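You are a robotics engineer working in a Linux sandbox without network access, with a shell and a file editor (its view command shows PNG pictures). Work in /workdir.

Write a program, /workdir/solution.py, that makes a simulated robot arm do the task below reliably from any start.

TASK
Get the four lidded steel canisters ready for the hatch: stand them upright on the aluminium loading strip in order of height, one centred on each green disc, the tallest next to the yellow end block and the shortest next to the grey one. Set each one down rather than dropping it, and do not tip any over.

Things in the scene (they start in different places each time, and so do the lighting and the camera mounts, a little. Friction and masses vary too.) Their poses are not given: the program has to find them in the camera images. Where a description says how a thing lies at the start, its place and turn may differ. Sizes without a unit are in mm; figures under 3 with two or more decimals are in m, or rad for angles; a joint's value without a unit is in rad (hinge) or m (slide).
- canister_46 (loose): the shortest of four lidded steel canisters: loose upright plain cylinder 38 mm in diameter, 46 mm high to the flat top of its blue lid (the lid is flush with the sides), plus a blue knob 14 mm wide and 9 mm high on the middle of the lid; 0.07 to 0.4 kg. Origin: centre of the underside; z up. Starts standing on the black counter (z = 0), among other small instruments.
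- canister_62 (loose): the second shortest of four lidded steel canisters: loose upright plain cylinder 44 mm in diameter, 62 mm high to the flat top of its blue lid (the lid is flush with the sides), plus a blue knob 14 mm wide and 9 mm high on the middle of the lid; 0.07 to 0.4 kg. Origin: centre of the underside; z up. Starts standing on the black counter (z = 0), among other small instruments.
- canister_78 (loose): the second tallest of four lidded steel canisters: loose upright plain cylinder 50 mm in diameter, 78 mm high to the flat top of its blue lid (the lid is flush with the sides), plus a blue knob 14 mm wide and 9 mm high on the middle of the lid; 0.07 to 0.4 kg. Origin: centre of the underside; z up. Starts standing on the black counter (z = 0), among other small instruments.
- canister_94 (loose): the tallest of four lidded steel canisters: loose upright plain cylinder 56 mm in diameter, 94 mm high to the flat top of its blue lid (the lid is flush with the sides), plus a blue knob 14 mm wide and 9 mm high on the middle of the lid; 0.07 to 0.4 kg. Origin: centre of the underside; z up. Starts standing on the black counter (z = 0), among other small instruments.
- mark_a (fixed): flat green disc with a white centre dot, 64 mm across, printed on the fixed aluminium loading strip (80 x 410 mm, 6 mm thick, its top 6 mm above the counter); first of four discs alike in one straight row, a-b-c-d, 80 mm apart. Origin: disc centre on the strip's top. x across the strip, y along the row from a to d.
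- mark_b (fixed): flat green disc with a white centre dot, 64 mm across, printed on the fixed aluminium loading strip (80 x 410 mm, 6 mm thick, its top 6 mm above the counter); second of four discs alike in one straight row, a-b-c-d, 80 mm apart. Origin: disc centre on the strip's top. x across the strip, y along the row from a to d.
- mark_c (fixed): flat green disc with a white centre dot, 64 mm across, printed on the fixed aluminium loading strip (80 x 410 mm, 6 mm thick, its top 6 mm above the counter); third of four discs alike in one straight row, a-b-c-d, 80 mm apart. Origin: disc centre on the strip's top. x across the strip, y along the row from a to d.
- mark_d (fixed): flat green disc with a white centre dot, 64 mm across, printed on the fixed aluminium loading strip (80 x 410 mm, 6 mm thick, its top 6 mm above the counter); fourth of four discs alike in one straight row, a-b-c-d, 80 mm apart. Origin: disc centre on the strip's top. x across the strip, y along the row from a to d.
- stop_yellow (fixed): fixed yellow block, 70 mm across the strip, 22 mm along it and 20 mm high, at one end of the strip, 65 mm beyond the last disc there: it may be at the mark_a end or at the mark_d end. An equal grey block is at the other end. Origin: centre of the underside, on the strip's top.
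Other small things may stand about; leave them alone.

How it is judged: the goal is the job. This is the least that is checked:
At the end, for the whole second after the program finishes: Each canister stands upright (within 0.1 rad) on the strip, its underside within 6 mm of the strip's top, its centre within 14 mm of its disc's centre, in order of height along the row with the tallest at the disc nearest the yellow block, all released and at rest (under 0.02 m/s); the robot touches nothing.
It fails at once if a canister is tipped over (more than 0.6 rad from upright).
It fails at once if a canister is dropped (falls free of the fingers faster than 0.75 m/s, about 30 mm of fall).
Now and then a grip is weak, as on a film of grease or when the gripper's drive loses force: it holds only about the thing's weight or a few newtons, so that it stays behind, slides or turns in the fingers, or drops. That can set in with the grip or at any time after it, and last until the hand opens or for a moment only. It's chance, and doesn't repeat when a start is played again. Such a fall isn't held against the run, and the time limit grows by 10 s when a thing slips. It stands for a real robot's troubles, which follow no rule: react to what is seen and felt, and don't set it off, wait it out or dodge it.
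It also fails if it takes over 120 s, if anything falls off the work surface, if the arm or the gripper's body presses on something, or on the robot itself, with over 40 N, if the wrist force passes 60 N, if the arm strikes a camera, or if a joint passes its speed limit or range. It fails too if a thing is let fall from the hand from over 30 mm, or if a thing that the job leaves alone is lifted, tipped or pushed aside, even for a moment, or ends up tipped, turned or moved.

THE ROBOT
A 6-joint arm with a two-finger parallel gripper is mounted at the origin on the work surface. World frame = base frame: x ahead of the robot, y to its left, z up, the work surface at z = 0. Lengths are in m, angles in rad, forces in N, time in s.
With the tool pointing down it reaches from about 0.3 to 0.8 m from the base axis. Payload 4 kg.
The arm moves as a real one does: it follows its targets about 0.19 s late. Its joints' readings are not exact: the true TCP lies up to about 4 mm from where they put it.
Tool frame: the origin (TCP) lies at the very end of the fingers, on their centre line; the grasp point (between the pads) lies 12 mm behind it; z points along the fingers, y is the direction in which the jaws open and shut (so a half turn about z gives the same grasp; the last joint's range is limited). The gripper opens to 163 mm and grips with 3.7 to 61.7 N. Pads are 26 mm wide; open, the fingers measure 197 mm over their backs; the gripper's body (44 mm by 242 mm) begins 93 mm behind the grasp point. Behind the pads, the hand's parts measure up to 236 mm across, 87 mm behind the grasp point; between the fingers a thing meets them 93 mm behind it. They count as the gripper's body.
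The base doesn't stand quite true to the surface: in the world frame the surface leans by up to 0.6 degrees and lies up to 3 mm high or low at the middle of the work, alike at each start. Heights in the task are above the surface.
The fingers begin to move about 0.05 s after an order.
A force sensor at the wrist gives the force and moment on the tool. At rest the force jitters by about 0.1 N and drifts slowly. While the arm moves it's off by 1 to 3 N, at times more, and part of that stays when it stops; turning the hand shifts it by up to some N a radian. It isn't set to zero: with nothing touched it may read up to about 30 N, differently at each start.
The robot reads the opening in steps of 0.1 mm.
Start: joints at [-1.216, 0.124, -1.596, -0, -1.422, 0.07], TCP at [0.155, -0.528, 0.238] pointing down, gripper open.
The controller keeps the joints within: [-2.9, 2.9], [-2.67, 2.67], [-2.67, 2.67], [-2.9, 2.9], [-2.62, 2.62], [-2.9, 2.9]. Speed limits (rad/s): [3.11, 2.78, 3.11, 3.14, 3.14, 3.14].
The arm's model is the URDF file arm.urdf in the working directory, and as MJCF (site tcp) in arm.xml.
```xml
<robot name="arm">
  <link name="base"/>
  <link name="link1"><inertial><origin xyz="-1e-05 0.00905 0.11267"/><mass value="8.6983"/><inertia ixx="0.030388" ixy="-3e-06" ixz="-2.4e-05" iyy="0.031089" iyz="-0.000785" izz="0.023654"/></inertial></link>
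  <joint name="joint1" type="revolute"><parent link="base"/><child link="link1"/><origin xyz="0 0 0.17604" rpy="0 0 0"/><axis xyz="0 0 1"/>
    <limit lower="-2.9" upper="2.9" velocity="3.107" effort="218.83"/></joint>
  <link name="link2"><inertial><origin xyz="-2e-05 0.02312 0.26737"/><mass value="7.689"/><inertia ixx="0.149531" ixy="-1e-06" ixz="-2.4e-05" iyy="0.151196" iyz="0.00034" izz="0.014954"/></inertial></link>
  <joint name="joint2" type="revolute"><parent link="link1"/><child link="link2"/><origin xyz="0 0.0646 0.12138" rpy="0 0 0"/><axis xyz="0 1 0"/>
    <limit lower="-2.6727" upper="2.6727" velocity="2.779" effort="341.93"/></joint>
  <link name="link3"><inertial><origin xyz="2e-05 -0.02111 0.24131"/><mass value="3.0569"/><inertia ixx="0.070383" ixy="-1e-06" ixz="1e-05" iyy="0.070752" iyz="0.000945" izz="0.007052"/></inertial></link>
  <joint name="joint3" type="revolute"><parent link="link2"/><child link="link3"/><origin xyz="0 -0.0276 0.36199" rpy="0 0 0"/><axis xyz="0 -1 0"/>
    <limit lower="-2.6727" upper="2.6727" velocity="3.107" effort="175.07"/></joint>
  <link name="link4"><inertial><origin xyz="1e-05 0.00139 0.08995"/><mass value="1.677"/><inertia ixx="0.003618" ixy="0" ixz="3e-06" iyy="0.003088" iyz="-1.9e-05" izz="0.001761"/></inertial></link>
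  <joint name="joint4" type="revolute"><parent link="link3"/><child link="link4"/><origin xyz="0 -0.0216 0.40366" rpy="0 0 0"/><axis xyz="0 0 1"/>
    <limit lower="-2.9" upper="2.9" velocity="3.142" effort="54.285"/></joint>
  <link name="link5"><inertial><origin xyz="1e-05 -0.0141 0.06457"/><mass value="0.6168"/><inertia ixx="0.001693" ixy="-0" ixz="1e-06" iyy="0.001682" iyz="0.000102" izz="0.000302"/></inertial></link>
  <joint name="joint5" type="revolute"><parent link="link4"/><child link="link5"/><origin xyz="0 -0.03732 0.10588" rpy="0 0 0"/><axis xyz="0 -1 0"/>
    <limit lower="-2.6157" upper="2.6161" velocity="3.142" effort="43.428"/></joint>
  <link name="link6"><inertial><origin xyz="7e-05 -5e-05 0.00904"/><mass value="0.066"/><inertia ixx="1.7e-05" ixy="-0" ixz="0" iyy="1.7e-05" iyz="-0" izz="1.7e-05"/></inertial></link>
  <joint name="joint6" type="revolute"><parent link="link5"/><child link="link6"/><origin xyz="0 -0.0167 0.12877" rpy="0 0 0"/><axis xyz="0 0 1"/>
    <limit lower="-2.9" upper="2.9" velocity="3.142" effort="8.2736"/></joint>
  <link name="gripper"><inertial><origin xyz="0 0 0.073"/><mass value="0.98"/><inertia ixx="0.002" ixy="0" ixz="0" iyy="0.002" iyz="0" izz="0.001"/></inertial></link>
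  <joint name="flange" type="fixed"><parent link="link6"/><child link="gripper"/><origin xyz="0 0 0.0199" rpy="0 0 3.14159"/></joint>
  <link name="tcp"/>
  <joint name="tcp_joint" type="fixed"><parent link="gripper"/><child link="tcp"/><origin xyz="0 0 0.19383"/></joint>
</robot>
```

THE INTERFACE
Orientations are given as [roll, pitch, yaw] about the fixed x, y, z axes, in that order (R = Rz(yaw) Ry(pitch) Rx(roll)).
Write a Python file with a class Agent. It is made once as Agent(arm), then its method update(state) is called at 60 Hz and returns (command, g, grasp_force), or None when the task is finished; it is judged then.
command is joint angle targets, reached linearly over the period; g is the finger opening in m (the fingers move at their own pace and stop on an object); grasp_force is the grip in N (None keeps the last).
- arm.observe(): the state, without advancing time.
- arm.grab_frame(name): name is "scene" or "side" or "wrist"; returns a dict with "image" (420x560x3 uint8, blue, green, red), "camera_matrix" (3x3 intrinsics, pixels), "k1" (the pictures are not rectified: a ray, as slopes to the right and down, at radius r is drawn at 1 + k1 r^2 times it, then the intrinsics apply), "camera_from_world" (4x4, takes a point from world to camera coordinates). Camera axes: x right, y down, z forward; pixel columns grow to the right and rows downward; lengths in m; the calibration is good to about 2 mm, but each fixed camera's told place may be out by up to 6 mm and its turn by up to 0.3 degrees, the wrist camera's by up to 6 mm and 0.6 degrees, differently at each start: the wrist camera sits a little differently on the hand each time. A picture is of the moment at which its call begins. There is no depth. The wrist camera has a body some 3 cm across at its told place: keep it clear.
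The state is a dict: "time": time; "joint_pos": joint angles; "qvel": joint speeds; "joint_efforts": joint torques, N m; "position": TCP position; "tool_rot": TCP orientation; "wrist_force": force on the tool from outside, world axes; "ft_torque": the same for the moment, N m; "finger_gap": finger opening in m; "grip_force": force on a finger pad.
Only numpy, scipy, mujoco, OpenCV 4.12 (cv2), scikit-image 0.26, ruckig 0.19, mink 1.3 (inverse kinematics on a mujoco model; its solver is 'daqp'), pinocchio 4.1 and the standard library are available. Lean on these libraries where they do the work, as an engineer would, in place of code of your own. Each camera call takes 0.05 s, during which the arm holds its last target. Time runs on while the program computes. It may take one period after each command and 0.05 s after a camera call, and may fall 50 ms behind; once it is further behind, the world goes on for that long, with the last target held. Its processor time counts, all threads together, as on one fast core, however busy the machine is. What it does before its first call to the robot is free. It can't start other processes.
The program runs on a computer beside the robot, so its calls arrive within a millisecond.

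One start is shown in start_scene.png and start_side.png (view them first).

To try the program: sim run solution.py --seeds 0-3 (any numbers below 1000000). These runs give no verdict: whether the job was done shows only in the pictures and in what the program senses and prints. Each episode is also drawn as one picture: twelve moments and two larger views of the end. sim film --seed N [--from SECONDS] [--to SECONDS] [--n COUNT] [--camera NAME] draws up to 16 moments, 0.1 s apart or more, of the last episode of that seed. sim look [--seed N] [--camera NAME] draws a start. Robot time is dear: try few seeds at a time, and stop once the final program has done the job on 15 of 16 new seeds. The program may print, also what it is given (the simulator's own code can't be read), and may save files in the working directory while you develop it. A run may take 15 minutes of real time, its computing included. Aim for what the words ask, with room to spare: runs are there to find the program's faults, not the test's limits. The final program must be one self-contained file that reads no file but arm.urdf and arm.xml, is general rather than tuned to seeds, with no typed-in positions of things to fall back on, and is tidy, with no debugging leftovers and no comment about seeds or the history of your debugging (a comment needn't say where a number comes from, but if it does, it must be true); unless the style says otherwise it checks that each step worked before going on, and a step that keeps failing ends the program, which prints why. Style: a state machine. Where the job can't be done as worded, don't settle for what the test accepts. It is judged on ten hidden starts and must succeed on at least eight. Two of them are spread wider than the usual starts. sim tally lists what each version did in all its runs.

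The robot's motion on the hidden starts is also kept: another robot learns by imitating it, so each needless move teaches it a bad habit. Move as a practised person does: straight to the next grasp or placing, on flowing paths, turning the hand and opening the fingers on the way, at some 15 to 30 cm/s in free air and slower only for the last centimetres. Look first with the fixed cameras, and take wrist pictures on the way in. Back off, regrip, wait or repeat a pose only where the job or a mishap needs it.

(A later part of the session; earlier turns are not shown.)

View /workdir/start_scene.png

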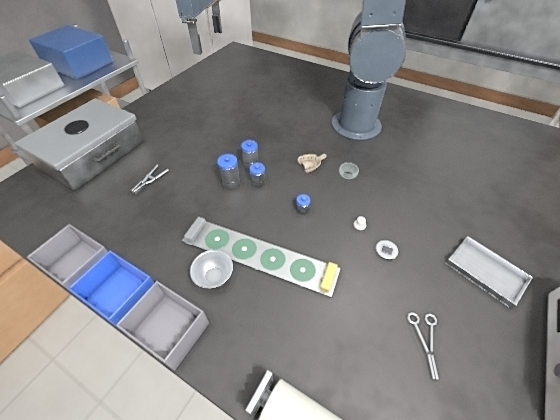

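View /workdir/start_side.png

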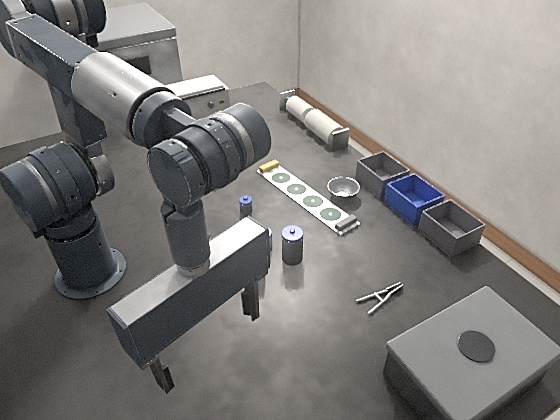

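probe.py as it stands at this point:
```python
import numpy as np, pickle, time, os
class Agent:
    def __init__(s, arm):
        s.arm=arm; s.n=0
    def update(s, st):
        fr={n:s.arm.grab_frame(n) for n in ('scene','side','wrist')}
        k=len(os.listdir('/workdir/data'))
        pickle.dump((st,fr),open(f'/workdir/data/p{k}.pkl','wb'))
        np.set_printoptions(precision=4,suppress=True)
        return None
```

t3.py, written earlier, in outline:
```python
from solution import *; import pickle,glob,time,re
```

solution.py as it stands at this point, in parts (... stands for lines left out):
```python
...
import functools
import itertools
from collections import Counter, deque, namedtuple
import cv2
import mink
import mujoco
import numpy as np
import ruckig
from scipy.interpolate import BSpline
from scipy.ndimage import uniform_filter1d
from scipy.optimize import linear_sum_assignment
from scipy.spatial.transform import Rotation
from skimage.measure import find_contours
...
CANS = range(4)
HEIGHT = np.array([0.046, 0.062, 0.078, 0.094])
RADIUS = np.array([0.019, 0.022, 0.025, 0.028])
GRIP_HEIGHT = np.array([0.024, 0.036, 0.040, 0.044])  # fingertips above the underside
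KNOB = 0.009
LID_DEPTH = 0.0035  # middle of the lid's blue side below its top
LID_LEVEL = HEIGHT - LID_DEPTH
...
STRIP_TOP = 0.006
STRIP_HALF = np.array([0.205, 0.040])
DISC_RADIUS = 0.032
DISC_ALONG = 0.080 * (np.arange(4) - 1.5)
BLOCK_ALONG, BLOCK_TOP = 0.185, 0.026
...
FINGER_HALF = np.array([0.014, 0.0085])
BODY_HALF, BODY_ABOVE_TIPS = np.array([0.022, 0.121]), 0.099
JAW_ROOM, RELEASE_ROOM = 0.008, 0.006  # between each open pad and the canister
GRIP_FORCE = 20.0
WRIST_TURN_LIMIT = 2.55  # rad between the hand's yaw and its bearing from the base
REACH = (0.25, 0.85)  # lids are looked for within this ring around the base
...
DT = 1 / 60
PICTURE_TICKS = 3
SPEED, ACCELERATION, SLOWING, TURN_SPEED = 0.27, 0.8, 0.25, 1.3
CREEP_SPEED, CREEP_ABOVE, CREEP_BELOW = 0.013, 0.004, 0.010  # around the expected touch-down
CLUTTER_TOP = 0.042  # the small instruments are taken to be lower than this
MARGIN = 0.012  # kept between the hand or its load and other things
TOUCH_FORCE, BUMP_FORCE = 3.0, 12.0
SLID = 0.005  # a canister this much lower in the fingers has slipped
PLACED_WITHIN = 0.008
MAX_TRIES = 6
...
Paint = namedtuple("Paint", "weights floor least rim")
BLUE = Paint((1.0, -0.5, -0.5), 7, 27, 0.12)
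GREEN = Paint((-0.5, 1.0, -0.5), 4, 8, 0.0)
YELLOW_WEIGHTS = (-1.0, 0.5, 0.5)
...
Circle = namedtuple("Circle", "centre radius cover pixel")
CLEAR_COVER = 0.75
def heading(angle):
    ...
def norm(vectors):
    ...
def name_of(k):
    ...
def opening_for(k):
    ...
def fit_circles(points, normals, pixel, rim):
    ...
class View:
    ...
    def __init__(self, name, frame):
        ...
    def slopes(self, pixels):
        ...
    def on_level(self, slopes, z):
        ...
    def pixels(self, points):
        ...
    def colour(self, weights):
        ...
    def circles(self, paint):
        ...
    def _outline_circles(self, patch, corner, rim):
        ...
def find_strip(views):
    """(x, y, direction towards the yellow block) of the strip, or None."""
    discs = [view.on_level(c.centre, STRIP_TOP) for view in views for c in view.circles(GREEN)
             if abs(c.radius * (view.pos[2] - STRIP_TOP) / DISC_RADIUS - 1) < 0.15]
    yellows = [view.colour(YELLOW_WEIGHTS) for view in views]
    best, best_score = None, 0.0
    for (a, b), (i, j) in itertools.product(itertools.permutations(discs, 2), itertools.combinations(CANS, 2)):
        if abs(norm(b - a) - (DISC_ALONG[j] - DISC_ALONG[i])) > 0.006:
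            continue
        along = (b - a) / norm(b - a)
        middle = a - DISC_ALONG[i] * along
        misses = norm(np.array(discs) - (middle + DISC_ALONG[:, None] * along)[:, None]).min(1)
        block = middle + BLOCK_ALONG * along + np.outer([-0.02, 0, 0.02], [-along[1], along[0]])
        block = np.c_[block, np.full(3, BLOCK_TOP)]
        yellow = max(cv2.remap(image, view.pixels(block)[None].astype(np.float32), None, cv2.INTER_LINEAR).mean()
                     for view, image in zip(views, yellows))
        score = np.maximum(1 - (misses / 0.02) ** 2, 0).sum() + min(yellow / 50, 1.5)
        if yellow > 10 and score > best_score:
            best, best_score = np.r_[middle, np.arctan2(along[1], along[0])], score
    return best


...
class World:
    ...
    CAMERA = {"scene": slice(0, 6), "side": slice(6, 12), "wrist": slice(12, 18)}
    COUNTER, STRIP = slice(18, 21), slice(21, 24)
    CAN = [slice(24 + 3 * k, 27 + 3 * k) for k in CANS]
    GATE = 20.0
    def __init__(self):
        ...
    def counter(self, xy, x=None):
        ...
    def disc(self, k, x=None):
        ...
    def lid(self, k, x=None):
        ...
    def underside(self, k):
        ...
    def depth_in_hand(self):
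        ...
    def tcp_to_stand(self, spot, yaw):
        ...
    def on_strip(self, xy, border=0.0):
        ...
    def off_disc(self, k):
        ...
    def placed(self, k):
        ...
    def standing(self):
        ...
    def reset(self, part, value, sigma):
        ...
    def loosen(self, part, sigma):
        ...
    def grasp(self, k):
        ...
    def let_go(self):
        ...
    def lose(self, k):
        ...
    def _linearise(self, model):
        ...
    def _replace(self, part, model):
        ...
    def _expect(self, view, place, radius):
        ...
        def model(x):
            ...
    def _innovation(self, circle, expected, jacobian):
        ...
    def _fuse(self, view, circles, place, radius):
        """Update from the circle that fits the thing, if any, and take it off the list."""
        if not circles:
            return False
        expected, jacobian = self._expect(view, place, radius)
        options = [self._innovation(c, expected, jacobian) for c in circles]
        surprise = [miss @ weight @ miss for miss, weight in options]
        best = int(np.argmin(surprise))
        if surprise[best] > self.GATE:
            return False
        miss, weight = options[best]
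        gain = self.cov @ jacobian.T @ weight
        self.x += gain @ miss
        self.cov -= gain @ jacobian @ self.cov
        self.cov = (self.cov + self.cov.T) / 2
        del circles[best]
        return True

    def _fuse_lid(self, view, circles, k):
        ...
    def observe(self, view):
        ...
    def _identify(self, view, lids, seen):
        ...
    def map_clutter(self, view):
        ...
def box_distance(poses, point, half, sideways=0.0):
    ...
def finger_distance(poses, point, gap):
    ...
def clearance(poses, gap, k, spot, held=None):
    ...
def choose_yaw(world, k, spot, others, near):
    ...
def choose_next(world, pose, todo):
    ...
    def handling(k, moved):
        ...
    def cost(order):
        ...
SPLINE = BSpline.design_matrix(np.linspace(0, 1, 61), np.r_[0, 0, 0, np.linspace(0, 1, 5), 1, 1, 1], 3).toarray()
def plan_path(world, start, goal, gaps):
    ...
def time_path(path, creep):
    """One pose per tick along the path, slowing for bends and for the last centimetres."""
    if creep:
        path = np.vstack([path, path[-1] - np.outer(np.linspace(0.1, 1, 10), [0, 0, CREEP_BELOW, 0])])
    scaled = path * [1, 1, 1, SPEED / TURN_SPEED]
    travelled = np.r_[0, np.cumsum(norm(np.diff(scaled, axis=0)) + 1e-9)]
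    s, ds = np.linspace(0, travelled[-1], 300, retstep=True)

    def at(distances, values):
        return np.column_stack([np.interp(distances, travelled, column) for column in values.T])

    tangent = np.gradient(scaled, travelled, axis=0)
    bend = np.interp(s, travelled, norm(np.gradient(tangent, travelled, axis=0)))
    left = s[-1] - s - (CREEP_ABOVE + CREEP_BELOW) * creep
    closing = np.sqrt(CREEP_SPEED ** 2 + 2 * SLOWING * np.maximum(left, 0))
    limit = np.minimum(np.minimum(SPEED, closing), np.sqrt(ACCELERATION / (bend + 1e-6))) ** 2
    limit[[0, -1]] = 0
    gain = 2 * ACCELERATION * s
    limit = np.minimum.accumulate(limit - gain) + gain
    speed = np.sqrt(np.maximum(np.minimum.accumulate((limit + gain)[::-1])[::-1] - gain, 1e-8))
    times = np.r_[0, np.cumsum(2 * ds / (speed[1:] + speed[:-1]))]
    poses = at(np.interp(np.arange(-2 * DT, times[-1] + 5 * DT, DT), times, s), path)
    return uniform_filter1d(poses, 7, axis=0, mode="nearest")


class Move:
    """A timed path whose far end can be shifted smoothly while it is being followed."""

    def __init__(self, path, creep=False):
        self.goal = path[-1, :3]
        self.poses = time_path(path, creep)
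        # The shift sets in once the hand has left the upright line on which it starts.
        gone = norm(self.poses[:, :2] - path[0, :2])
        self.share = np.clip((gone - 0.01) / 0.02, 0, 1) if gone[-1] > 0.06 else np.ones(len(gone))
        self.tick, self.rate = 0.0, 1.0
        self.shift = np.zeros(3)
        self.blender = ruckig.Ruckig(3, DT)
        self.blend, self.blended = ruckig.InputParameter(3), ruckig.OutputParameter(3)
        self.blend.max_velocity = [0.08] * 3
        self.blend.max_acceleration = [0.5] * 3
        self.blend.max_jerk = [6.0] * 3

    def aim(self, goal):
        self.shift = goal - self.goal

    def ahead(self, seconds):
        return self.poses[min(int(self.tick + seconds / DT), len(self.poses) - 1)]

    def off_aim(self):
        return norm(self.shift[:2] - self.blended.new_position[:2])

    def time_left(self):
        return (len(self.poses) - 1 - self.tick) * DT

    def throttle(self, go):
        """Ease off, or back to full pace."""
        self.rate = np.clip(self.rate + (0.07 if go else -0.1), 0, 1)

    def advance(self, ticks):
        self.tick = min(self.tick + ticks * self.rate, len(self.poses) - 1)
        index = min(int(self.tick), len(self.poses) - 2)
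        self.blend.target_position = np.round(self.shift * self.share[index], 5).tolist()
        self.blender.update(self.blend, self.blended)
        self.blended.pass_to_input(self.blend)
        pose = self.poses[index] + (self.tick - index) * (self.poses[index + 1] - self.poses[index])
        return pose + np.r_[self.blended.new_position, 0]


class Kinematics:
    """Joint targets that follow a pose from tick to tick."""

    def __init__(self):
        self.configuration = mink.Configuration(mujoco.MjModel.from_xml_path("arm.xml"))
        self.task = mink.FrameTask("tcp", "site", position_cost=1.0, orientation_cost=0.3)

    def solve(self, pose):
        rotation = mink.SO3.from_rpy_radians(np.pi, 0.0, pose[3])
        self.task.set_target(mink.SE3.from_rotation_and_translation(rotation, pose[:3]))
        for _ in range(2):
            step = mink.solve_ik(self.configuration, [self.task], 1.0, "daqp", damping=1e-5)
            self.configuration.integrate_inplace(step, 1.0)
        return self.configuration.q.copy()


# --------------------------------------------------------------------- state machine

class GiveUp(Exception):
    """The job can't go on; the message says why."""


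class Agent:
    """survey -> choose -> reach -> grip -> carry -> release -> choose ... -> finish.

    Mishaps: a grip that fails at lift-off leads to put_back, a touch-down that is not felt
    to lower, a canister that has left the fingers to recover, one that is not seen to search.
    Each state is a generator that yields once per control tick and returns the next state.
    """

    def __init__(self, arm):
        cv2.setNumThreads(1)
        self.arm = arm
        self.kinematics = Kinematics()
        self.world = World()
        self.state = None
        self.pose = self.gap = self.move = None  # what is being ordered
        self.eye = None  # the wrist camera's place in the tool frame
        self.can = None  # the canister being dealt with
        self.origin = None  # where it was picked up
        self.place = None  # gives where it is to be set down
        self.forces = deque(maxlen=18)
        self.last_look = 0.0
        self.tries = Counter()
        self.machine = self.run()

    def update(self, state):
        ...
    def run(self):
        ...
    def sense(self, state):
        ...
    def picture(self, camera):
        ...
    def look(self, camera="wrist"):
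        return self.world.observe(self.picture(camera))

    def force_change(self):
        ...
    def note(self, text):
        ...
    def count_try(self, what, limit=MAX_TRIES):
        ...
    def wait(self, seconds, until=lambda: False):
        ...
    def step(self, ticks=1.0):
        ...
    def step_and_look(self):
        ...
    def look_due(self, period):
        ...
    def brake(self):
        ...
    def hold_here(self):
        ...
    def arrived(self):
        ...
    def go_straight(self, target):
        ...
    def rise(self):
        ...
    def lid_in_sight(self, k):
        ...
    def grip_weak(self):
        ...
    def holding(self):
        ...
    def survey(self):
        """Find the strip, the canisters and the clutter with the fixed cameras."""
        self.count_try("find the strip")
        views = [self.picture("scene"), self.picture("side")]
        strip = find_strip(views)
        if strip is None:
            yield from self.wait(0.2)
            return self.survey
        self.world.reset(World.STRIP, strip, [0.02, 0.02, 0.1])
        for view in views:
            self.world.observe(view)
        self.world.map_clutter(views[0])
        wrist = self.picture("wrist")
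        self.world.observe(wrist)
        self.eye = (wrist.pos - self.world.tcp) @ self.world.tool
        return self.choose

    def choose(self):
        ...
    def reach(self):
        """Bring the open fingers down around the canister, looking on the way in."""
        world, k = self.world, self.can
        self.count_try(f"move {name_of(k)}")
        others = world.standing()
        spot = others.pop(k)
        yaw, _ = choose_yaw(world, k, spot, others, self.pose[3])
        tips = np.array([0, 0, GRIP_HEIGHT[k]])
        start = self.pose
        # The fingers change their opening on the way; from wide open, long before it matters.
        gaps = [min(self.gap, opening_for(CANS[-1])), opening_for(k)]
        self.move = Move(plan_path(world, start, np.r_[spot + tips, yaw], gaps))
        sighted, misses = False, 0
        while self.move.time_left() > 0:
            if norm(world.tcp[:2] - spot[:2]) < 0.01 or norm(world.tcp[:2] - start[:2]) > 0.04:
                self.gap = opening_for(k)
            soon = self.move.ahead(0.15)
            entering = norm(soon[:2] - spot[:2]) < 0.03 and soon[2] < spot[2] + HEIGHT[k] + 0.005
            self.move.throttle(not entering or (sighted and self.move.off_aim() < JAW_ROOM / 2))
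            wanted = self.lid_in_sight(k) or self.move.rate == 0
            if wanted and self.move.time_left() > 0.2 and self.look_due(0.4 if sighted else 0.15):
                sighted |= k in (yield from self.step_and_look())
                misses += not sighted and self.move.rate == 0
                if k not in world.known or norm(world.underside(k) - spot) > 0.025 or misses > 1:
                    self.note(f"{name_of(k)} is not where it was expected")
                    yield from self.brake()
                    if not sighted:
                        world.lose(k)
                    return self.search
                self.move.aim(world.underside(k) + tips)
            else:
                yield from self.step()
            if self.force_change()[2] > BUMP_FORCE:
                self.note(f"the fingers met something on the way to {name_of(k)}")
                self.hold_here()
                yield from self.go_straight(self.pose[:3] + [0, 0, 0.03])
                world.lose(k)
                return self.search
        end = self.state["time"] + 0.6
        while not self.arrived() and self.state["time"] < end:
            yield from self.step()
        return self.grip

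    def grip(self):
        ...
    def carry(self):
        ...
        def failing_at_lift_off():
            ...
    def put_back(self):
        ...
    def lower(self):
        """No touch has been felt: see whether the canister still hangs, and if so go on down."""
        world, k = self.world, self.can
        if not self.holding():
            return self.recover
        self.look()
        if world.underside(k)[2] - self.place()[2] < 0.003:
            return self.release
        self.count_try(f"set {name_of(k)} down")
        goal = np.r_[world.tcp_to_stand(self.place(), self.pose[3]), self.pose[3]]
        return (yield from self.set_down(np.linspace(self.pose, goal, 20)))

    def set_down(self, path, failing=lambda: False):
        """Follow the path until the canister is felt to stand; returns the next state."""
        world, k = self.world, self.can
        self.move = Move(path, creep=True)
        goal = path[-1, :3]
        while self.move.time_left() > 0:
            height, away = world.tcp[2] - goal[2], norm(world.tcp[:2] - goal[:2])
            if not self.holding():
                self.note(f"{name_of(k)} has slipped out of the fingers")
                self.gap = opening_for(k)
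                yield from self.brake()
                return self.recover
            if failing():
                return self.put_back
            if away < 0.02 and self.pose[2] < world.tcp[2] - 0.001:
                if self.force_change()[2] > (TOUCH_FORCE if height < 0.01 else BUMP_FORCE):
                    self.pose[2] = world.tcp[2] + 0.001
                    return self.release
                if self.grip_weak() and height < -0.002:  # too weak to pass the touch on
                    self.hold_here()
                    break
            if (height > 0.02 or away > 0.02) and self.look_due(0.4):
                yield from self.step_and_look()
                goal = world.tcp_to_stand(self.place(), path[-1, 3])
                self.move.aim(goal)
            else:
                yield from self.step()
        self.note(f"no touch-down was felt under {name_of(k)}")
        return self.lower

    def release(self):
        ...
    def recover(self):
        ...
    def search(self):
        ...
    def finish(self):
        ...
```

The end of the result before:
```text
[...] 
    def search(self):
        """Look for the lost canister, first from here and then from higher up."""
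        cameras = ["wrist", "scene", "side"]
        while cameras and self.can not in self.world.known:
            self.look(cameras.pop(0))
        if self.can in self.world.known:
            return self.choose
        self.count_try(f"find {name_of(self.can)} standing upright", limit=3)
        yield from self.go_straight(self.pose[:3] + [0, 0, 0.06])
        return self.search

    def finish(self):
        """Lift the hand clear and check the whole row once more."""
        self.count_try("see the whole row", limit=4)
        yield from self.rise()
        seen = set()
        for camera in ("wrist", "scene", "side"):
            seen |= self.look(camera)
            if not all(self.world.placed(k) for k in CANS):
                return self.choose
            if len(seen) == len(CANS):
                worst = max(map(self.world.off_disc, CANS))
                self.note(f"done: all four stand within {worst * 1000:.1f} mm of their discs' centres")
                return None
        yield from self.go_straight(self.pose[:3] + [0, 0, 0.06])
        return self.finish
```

```bash
cd /workdir; python - <<'E'
s=open('/workdir/solution.py').read()
def rep(a,b):
    global s
    assert s.count(a)==1,(s.count(a),a)
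    s=s.replace(a,b)
rep('''            wanted = self.lid_in_sight(k) or self.move.rate == 0
            if wanted and self.move.time_left() > 0.2 and self.look_due(0.4 if sighted else 0.15):
''','''            wanted = self.move.rate == 0 or (self.lid_in_sight(k) and self.move.time_left() > 0.2)
            if wanted and self.look_due(0.4 if sighted else 0.15):
''')
rep('''        sighted, misses = False, 0
''','''        sighted, misses = k in self.in_view and norm(start[:2] - spot[:2]) < 0.06, 0
''')
rep('''            soon = self.move.ahead(0.15)
''','''            # The fingertips pass the lid only once it has been seen and the aim has caught up.
            soon = self.move.ahead(0.15)
''')
rep('''        return self.world.observe(self.picture(camera))
''','''        seen = self.world.observe(self.picture(camera))
        if camera == "wrist":
            self.in_view = seen
        return seen
''')
rep('''        self.last_look = 0.0
''','''        self.last_look = 0.0
        self.in_view = set()  # the canisters in the last wrist picture
''')
open('/workdir/solution.py','w').write(s)
E
sim run solution.py --seeds 200-203
```

```text
seed 200: ran (24.33 s)
  peaks (forces smoothed over 0.04 s; joint_speed as a share of its limit): {'wrist_N': 19.83, 'joint_speed': 0.24}
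  printed:
      6.0 s  canister_46 stands 1.0 mm from its disc's centre
     11.7 s  canister_94 stands 1.8 mm from its disc's centre
     17.1 s  canister_78 stands 0.9 mm from its disc's centre
     21.9 s  canister_62 stands 0.8 mm from its disc's centre
     23.0 s  done: all four stand within 2.0 mm of their discs' centres
seed 201: ran (29.17 s)
  peaks (forces smoothed over 0.04 s; joint_speed as a share of its limit): {'wrist_N': 32.99, 'joint_speed': 0.29}
  printed:
      6.4 s  canister_62 stands 0.2 mm from its disc's centre
     11.1 s  canister_46 stands 0.4 mm from its disc's centre
     17.2 s  canister_78 stands 0.6 mm from its disc's centre
     21.4 s  canister_94 is not seen where it was set down
     22.1 s  canister_94 is not where it was expected
     22.5 s  canister_94 is not where it was expected
     22.8 s  canister_94 is not where it was expected
     24.3 s  the fingers closed to 36 mm on canister_94
    Giving up: could not find canister_94 standing upright in 3 tries
seed 202: ran (26.27 s)
  peaks (forces smoothed over 0.04 s; joint_speed as a share of its limit): {'wrist_N': 14.67, 'joint_speed': 0.28}
  printed:
      6.5 s  canister_94 stands 1.5 mm from its disc's centre
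     11.8 s  canister_46 stands 1.2 mm from its disc's centre
     14.3 s  the grip on canister_62 is failing
     14.8 s  canister_62 stands 177.2 mm from its disc's centre and needs another try
     18.1 s  canister_62 stands 1.3 mm from its disc's centre
     23.8 s  canister_78 stands 0.7 mm from its disc's centre
     24.9 s  done: all four stand within 1.4 mm of their discs' centres
seed 203: ran (27.37 s, 0.05 s of it while the program computed)
  peaks (forces smoothed over 0.04 s; joint_speed as a share of its limit): {'wrist_N': 18.88, 'joint_speed': 0.25}
  printed:
      6.0 s  canister_94 stands 1.1 mm from its disc's centre
      8.6 s  the grip on canister_78 is failing
      9.8 s  canister_78 stands 174.5 mm from its disc's centre and needs another try
     12.9 s  canister_78 stands 0.7 mm from its disc's centre
     20.3 s  canister_62 stands 0.6 mm from its disc's centre
     24.9 s  canister_46 stands 0.7 mm from its disc's centre
     26.0 s  done: all four stand within 1.5 mm of their discs' centres
seed 200 drawn, picture: /workdir/pics/film_36_200.png
seed 201 drawn, picture: /workdir/pics/film_36_201.png
seed 202 drawn, picture: /workdir/pics/film_36_202.png
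seed 203 drawn, picture: /workdir/pics/film_36_203.png
4 run
```

```bash
cd /workdir; sim film --seed 201 --from 19 --to 22 --n 16 --camera wrist; cp pics/part_*_201.png m0.png; rm pics/part_*; sim film --seed 201 --from 19.8 --to 24.3 --n 16 --camera side; cp pics/part_*_201.png m1.png
```

View /workdir/m0.png

View /workdir/pics/film_36_201.png

```text
picture: /workdir/pics/part_1_201.png
picture: /workdir/pics/part_0_201.png
```

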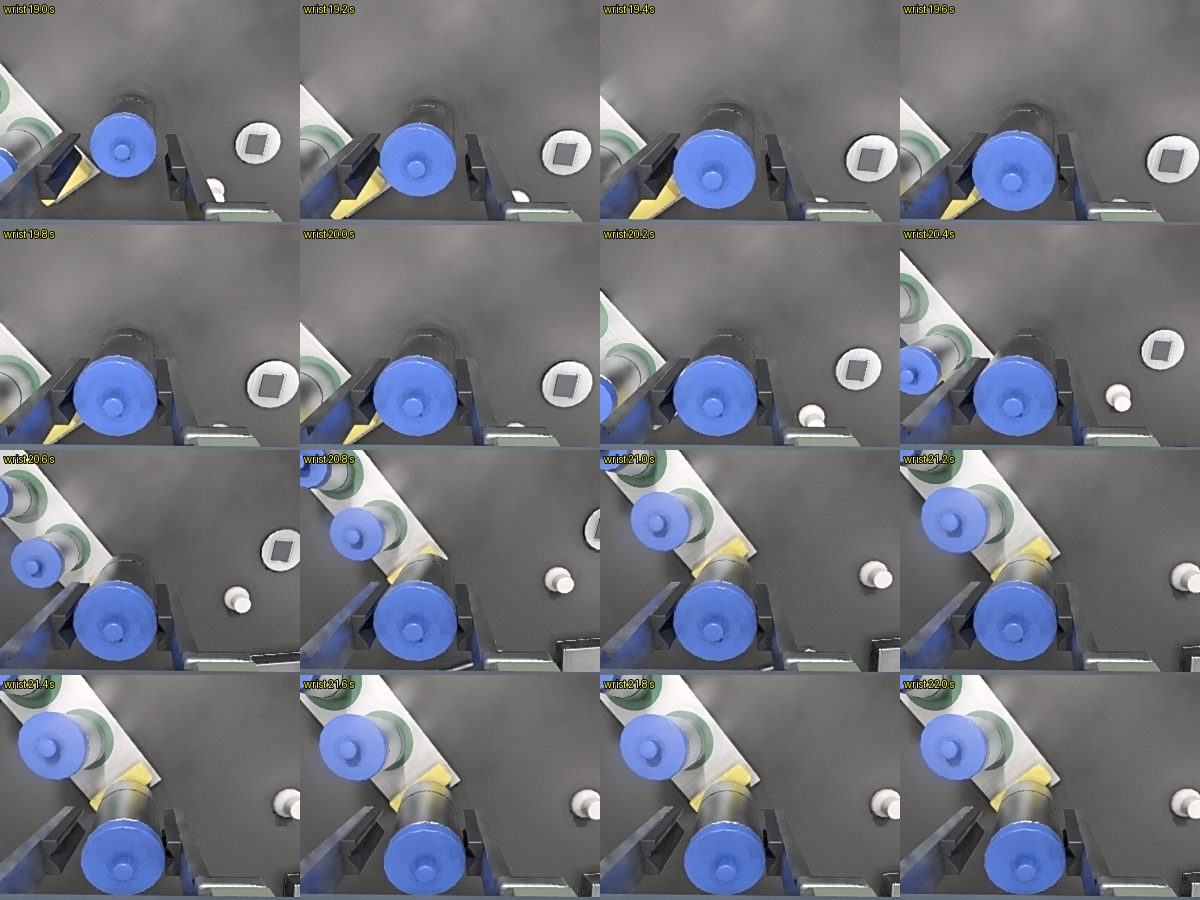

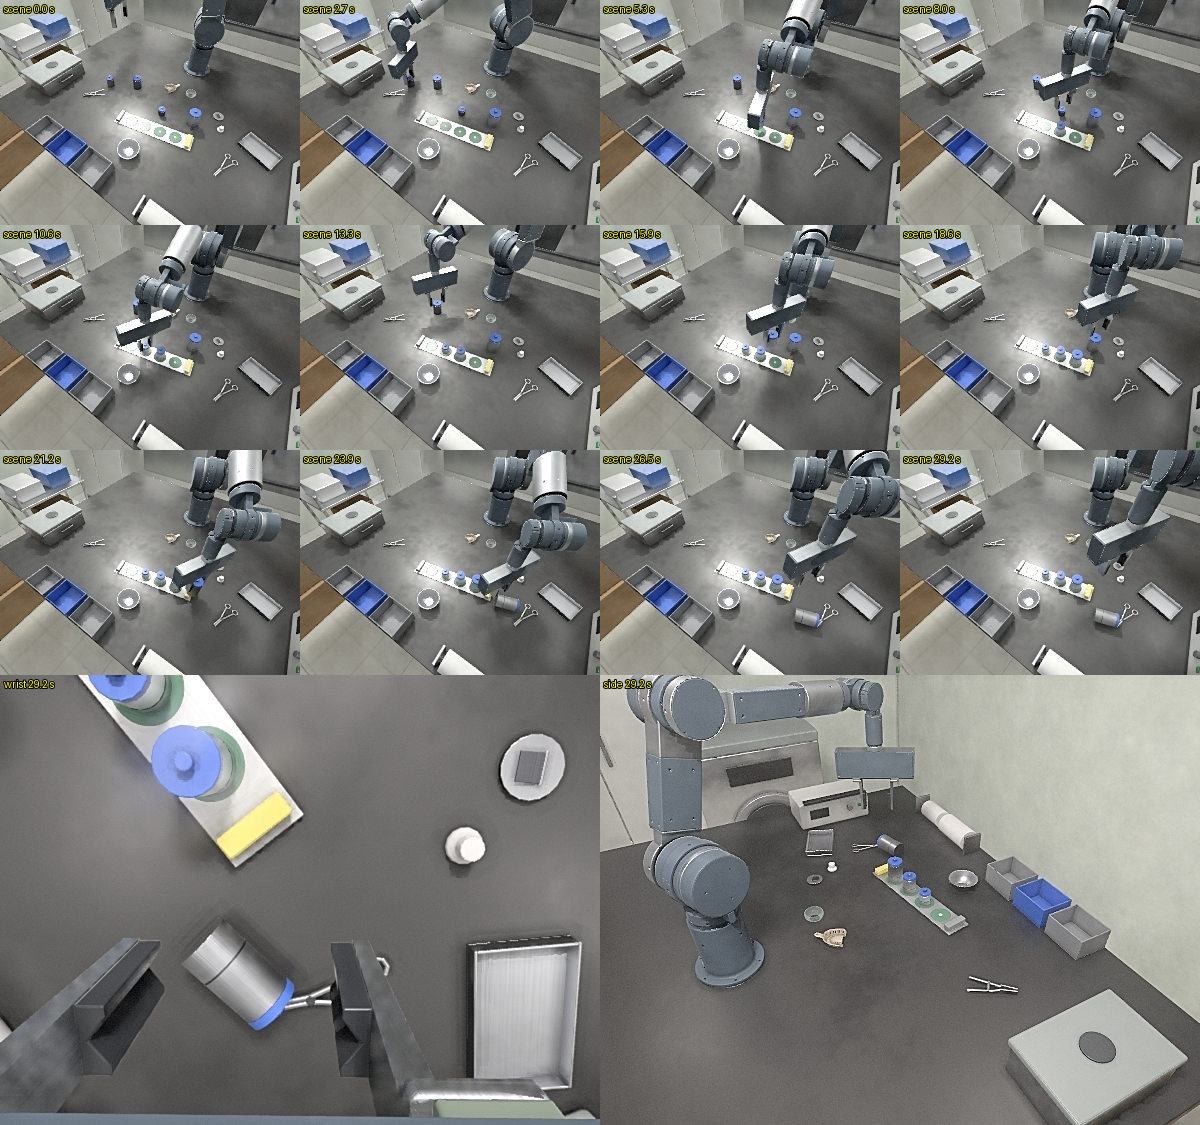

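```bash
cd /workdir; sim run probe.py --seeds 201 | head -1; cat > t11.py <<'E'
from t3 import *
st,fr=pickle.load(open('data/p8.pkl','rb')); vs=[View(n,fr[n]) for n in ('scene','side')]
s=find_strip(vs); print(s)
for v in vs: print([(v.on_level(c.centre,.006).round(3),round(c.radius*(v.pos[2]-.006)/.032,2),c.cover) for c in v.circles(GREEN)])
def yel(vs,s,d):
    a=heading(s[2]); b=s[:2]+d*a+np.outer([-.02,0,.02],[-a[1],a[0]]); b=np.c_[b,np.full(3,BLOCK_TOP)]
    return [round(float(cv2.remap(v.colour(YELLOW_WEIGHTS),v.pixels(b)[None].astype(np.float32),None,1).mean())) for v in vs]
print([yel(vs,s,d) for d in (.185,.105)])
for fn in sorted(glob.glob('runs/*'))[1:20]:
    log,frames,ev=pickle.load(open(fn,'rb')); v2=[View(f[0],f[2]) for f in frames[:2]]; s=frames[-1][3][21:24]
    print(fn,[yel(v2,s,d) for d in (.185,.265,.105,-.185,-.105,-.265)])
cv2.imwrite('m.png',np.hstack([draw(vs[0],3)[450:1000,500:1300],draw(vs[1],3)[300:850,600:1400]]))
E
python t11.py
```

View /workdir/m.png

```text
seed 201: ran (1.45 s)
[0.6118 0.0304 1.7466]
[(array([0.597, 0.063]), np.float64(0.89), 1.0), (array([0.584, 0.142]), np.float64(0.92), 1.0), (array([ 0.61 , -0.015]), np.float64(0.84), 0.8)]
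[(array([0.605, 0.07 ]), np.float64(1.0), 1.0), (array([ 0.619, -0.009]), np.float64(0.99), 1.0), (array([ 0.632, -0.089]), np.float64(0.99), 1.0), (array([0.59 , 0.151]), np.float64(1.04), 0.9)]
[[75, 30], [2, 3]]
runs/r001.pkl [[59, -7], [0, -11], [0, 5], [-7, -7], [-1, -1], [-2, -33]]
runs/r002.pkl [[77, 82], [0, 1], [-2, -4], [-8, -7], [-3, -2], [0, -4]]
runs/r003.pkl [[75, 66], [0, 1], [-1, 0], [-4, -4], [-1, -1], [0, 0]]
runs/r004.pkl [[75, 67], [0, 1], [-1, 0], [-4, -4], [-1, -1], [0, 0]]
runs/r005.pkl [[90, 51], [0, -15], [-2, 7], [-5, -8], [-2, 0], [0, 0]]
runs/r006.pkl [[70, 73], [1, 2], [-1, -4], [-5, -4], [-4, -1], [0, 1]]
runs/r007.pkl [[82, 33], [0, -6], [1, 3], [-9, -6], [1, -1], [0, 0]]
runs/r008.pkl [[64, -7], [0, -10], [0, 0], [-8, -6], [-1, -3], [0, 1]]
runs/r009.pkl [[79, 57], [0, -8], [-3, 7], [-6, -7], [-2, -1], [-1, -10]]
runs/r010.pkl [[76, 32], [0, 1], [1, -1], [-6, -11], [-1, -7], [-2, -12]]
runs/r011.pkl [[76, 71], [0, 0], [1, -1], [-6, -5], [-2, -1], [0, 0]]
runs/r012.pkl [[30, 85], [0, 1], [0, -1], [-5, -22], [0, -18], [0, -24]]
runs/r013.pkl [[86, -9], [0, -13], [0, -5], [-9, -6], [1, -5], [0, 0]]
runs/r014.pkl [[79, 56], [0, -8], [-3, 7], [-6, -7], [-2, -1], [-1, -10]]
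runs/r015.pkl [[82, 51], [0, -4], [-2, 0], [-8, -7], [-1, -2], [0, 1]]
runs/r016.pkl [[70, 76], [0, 2], [3, -1], [-7, -6], [0, 2], [-10, -9]]
runs/r017.pkl [[87, 74], [0, 0], [-1, 0], [-10, -7], [0, -4], [0, 1]]
runs/r018.pkl [[57, 83], [1, -7], [-6, 4], [-4, -9], [-2, -2], [0, -1]]
runs/r019.pkl [[88, 40], [-2, -21], [0, 4], [-4, -4], [-1, -3], [0, 0]]
```

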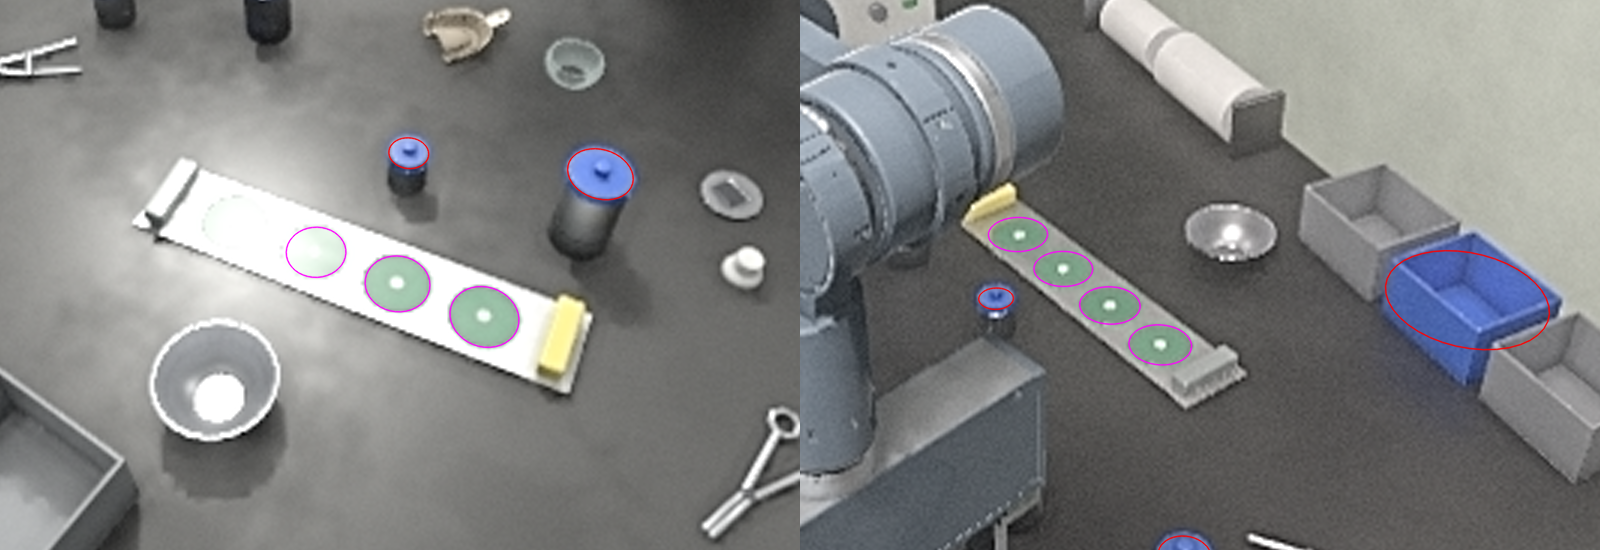

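```bash
cd /workdir; cat > t12.py <<'E'
from solution import *; import pickle,glob,solution
sets=[[pickle.load(open(f,'rb'))[1][n] for n in('scene','side')] for f in sorted(glob.glob('data/*'))]+[[f[2] for f in pickle.load(open(fn,'rb'))[1][:2]] for fn in sorted(glob.glob('runs/*'))[2:20]]
import re; sig=eval(re.search(r'World.STRIP, strip, (\[.*\])',open('solution.py').read())[1])
n=bad=none=0
for fr in sets:
    vs=[View(a,f) for a,f in zip(('scene','side'),fr)]; C=[{p:v.circles(p) for p in(BLUE,GREEN)} for v in vs]
    s0=find_strip(vs); D=s0[:2]+DISC_ALONG[:,None]*heading(s0[2])
    for hide in [(),(0,),(1,),(3,),(0,1),(2,3),(0,3)]:
      for both in (0,1):
        for i,(v,c) in enumerate(zip(vs,C)):
            h=hide if (i==0 or both) else ()
            g=[k for k in c[GREEN] if all(norm(v.on_level(k.centre,.006)-D[j])>.04 for j in h)]
            v.circles=lambda p,g=g,c=c:list(g if p==GREEN else c[BLUE])
        s=find_strip(vs); n+=1
        if s is None: none+=1; continue
        w=World(); w.reset(World.STRIP,s,sig); [w.observe(v) for v in vs]
        if max(norm(w.disc(k)[:2]-D[k]) for k in CANS)>.025 or len(w.known)<4: bad+=1
print(n,'cases; wrong',bad,'none',none)
E
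python t12.py; python - <<'E'
s=open('/workdir/solution.py').read()
def rep(a,b):
    global s
    assert s.count(a)==1,(s.count(a),a)
    s=s.replace(a,b)
rep('''        surprise = [miss @ weight @ miss for miss, weight in options]
''','''        # However uncertain the estimate, a neighbour's circle must never be taken for this one.
        surprise = [miss @ weight @ miss if norm(miss[:2]) < 1.2 * expected[2] else np.inf
                    for miss, weight in options]
''')
rep("strip, [0.02, 0.02, 0.1])","strip, [0.015, 0.015, 0.07])")
rep("DISC_RADIUS - 1) < 0.15]","DISC_RADIUS - 1) < 0.2]")
rep('''                    self.pose[2] = world.tcp[2] + 0.001
                    return self.release
''','''                    self.pose[2] = world.tcp[2] + 0.001
                    if height < 0.008:
                        return self.release
                    self.note(f"{name_of(k)} touched {height * 1000:.0f} mm higher than expected")
                    self.hold_here()
                    return self.lower
''')
rep('''"""No touch has been felt: see whether the canister still hangs, and if so go on down."""''','''"""Unsure that the canister stands: see how high it is, and go on down if need be."""''')
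rep('''leads to put_back, a touch-down that is not felt
    to lower, a canister that has left the fingers to recover, one that is not seen to search.''','''leads to put_back, a doubtful touch-down to lower,
    a canister that has left the fingers to recover, and one that is not seen to search.''')
open('/workdir/solution.py','w').write(s)
E
python t12.py; sim run solution.py --seeds 201 | grep -v drawn;  sim run solution.py --seeds 300-303 | grep -v drawn
```

```text
378 cases; wrong 150 none 0
378 cases; wrong 0 none 0
seed 201: ran (24.07 s)
  peaks (forces smoothed over 0.04 s; joint_speed as a share of its limit): {'wrist_N': 17.58, 'joint_speed': 0.36}
  printed:
      6.1 s  canister_62 stands 0.3 mm from its disc's centre
     11.0 s  canister_46 stands 0.4 mm from its disc's centre
     16.8 s  canister_78 stands 0.7 mm from its disc's centre
     21.7 s  canister_94 stands 0.8 mm from its disc's centre
     22.7 s  done: all four stand within 1.0 mm of their discs' centres
1 run
seed 300: ran (25.65 s)
  peaks (forces smoothed over 0.04 s; joint_speed as a share of its limit): {'wrist_N': 14.44, 'joint_speed': 0.24}
  printed:
      6.3 s  canister_46 stands 0.3 mm from its disc's centre
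     13.5 s  canister_94 stands 0.8 mm from its disc's centre
     18.1 s  canister_62 stands 0.9 mm from its disc's centre
     23.2 s  canister_78 stands 0.4 mm from its disc's centre
     24.3 s  done: all four stand within 1.2 mm of their discs' centres
seed 301: ran (25.37 s)
  peaks (forces smoothed over 0.04 s; joint_speed as a share of its limit): {'wrist_N': 20.37, 'joint_speed': 0.2}
  printed:
      5.5 s  canister_94 stands 1.1 mm from its disc's centre
     10.7 s  canister_78 stands 0.6 mm from its disc's centre
     16.6 s  canister_62 stands 0.5 mm from its disc's centre
     22.9 s  canister_46 stands 0.4 mm from its disc's centre
     24.0 s  done: all four stand within 1.9 mm of their discs' centres
seed 302: ran (24.7 s)
  peaks (forces smoothed over 0.04 s; joint_speed as a share of its limit): {'wrist_N': 19.36, 'joint_speed': 0.38}
  printed:
      6.8 s  canister_78 stands 0.5 mm from its disc's centre
     12.2 s  canister_94 stands 0.9 mm from its disc's centre
     17.6 s  canister_46 stands 0.4 mm from its disc's centre
     22.2 s  canister_62 stands 0.5 mm from its disc's centre
     23.4 s  done: all four stand within 1.2 mm of their discs' centres
seed 303: ran (26.45 s)
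  peaks (forces smoothed over 0.04 s; joint_speed as a share of its limit): {'wrist_N': 15.61, 'joint_speed': 0.39}
  printed:
      6.7 s  canister_94 stands 1.6 mm from its disc's centre
     12.4 s  canister_46 stands 1.7 mm from its disc's centre
     18.5 s  canister_78 stands 1.2 mm from its disc's centre
     24.0 s  canister_62 stands 1.0 mm from its disc's centre
     25.1 s  done: all four stand within 4.6 mm of their discs' centres
4 run
```

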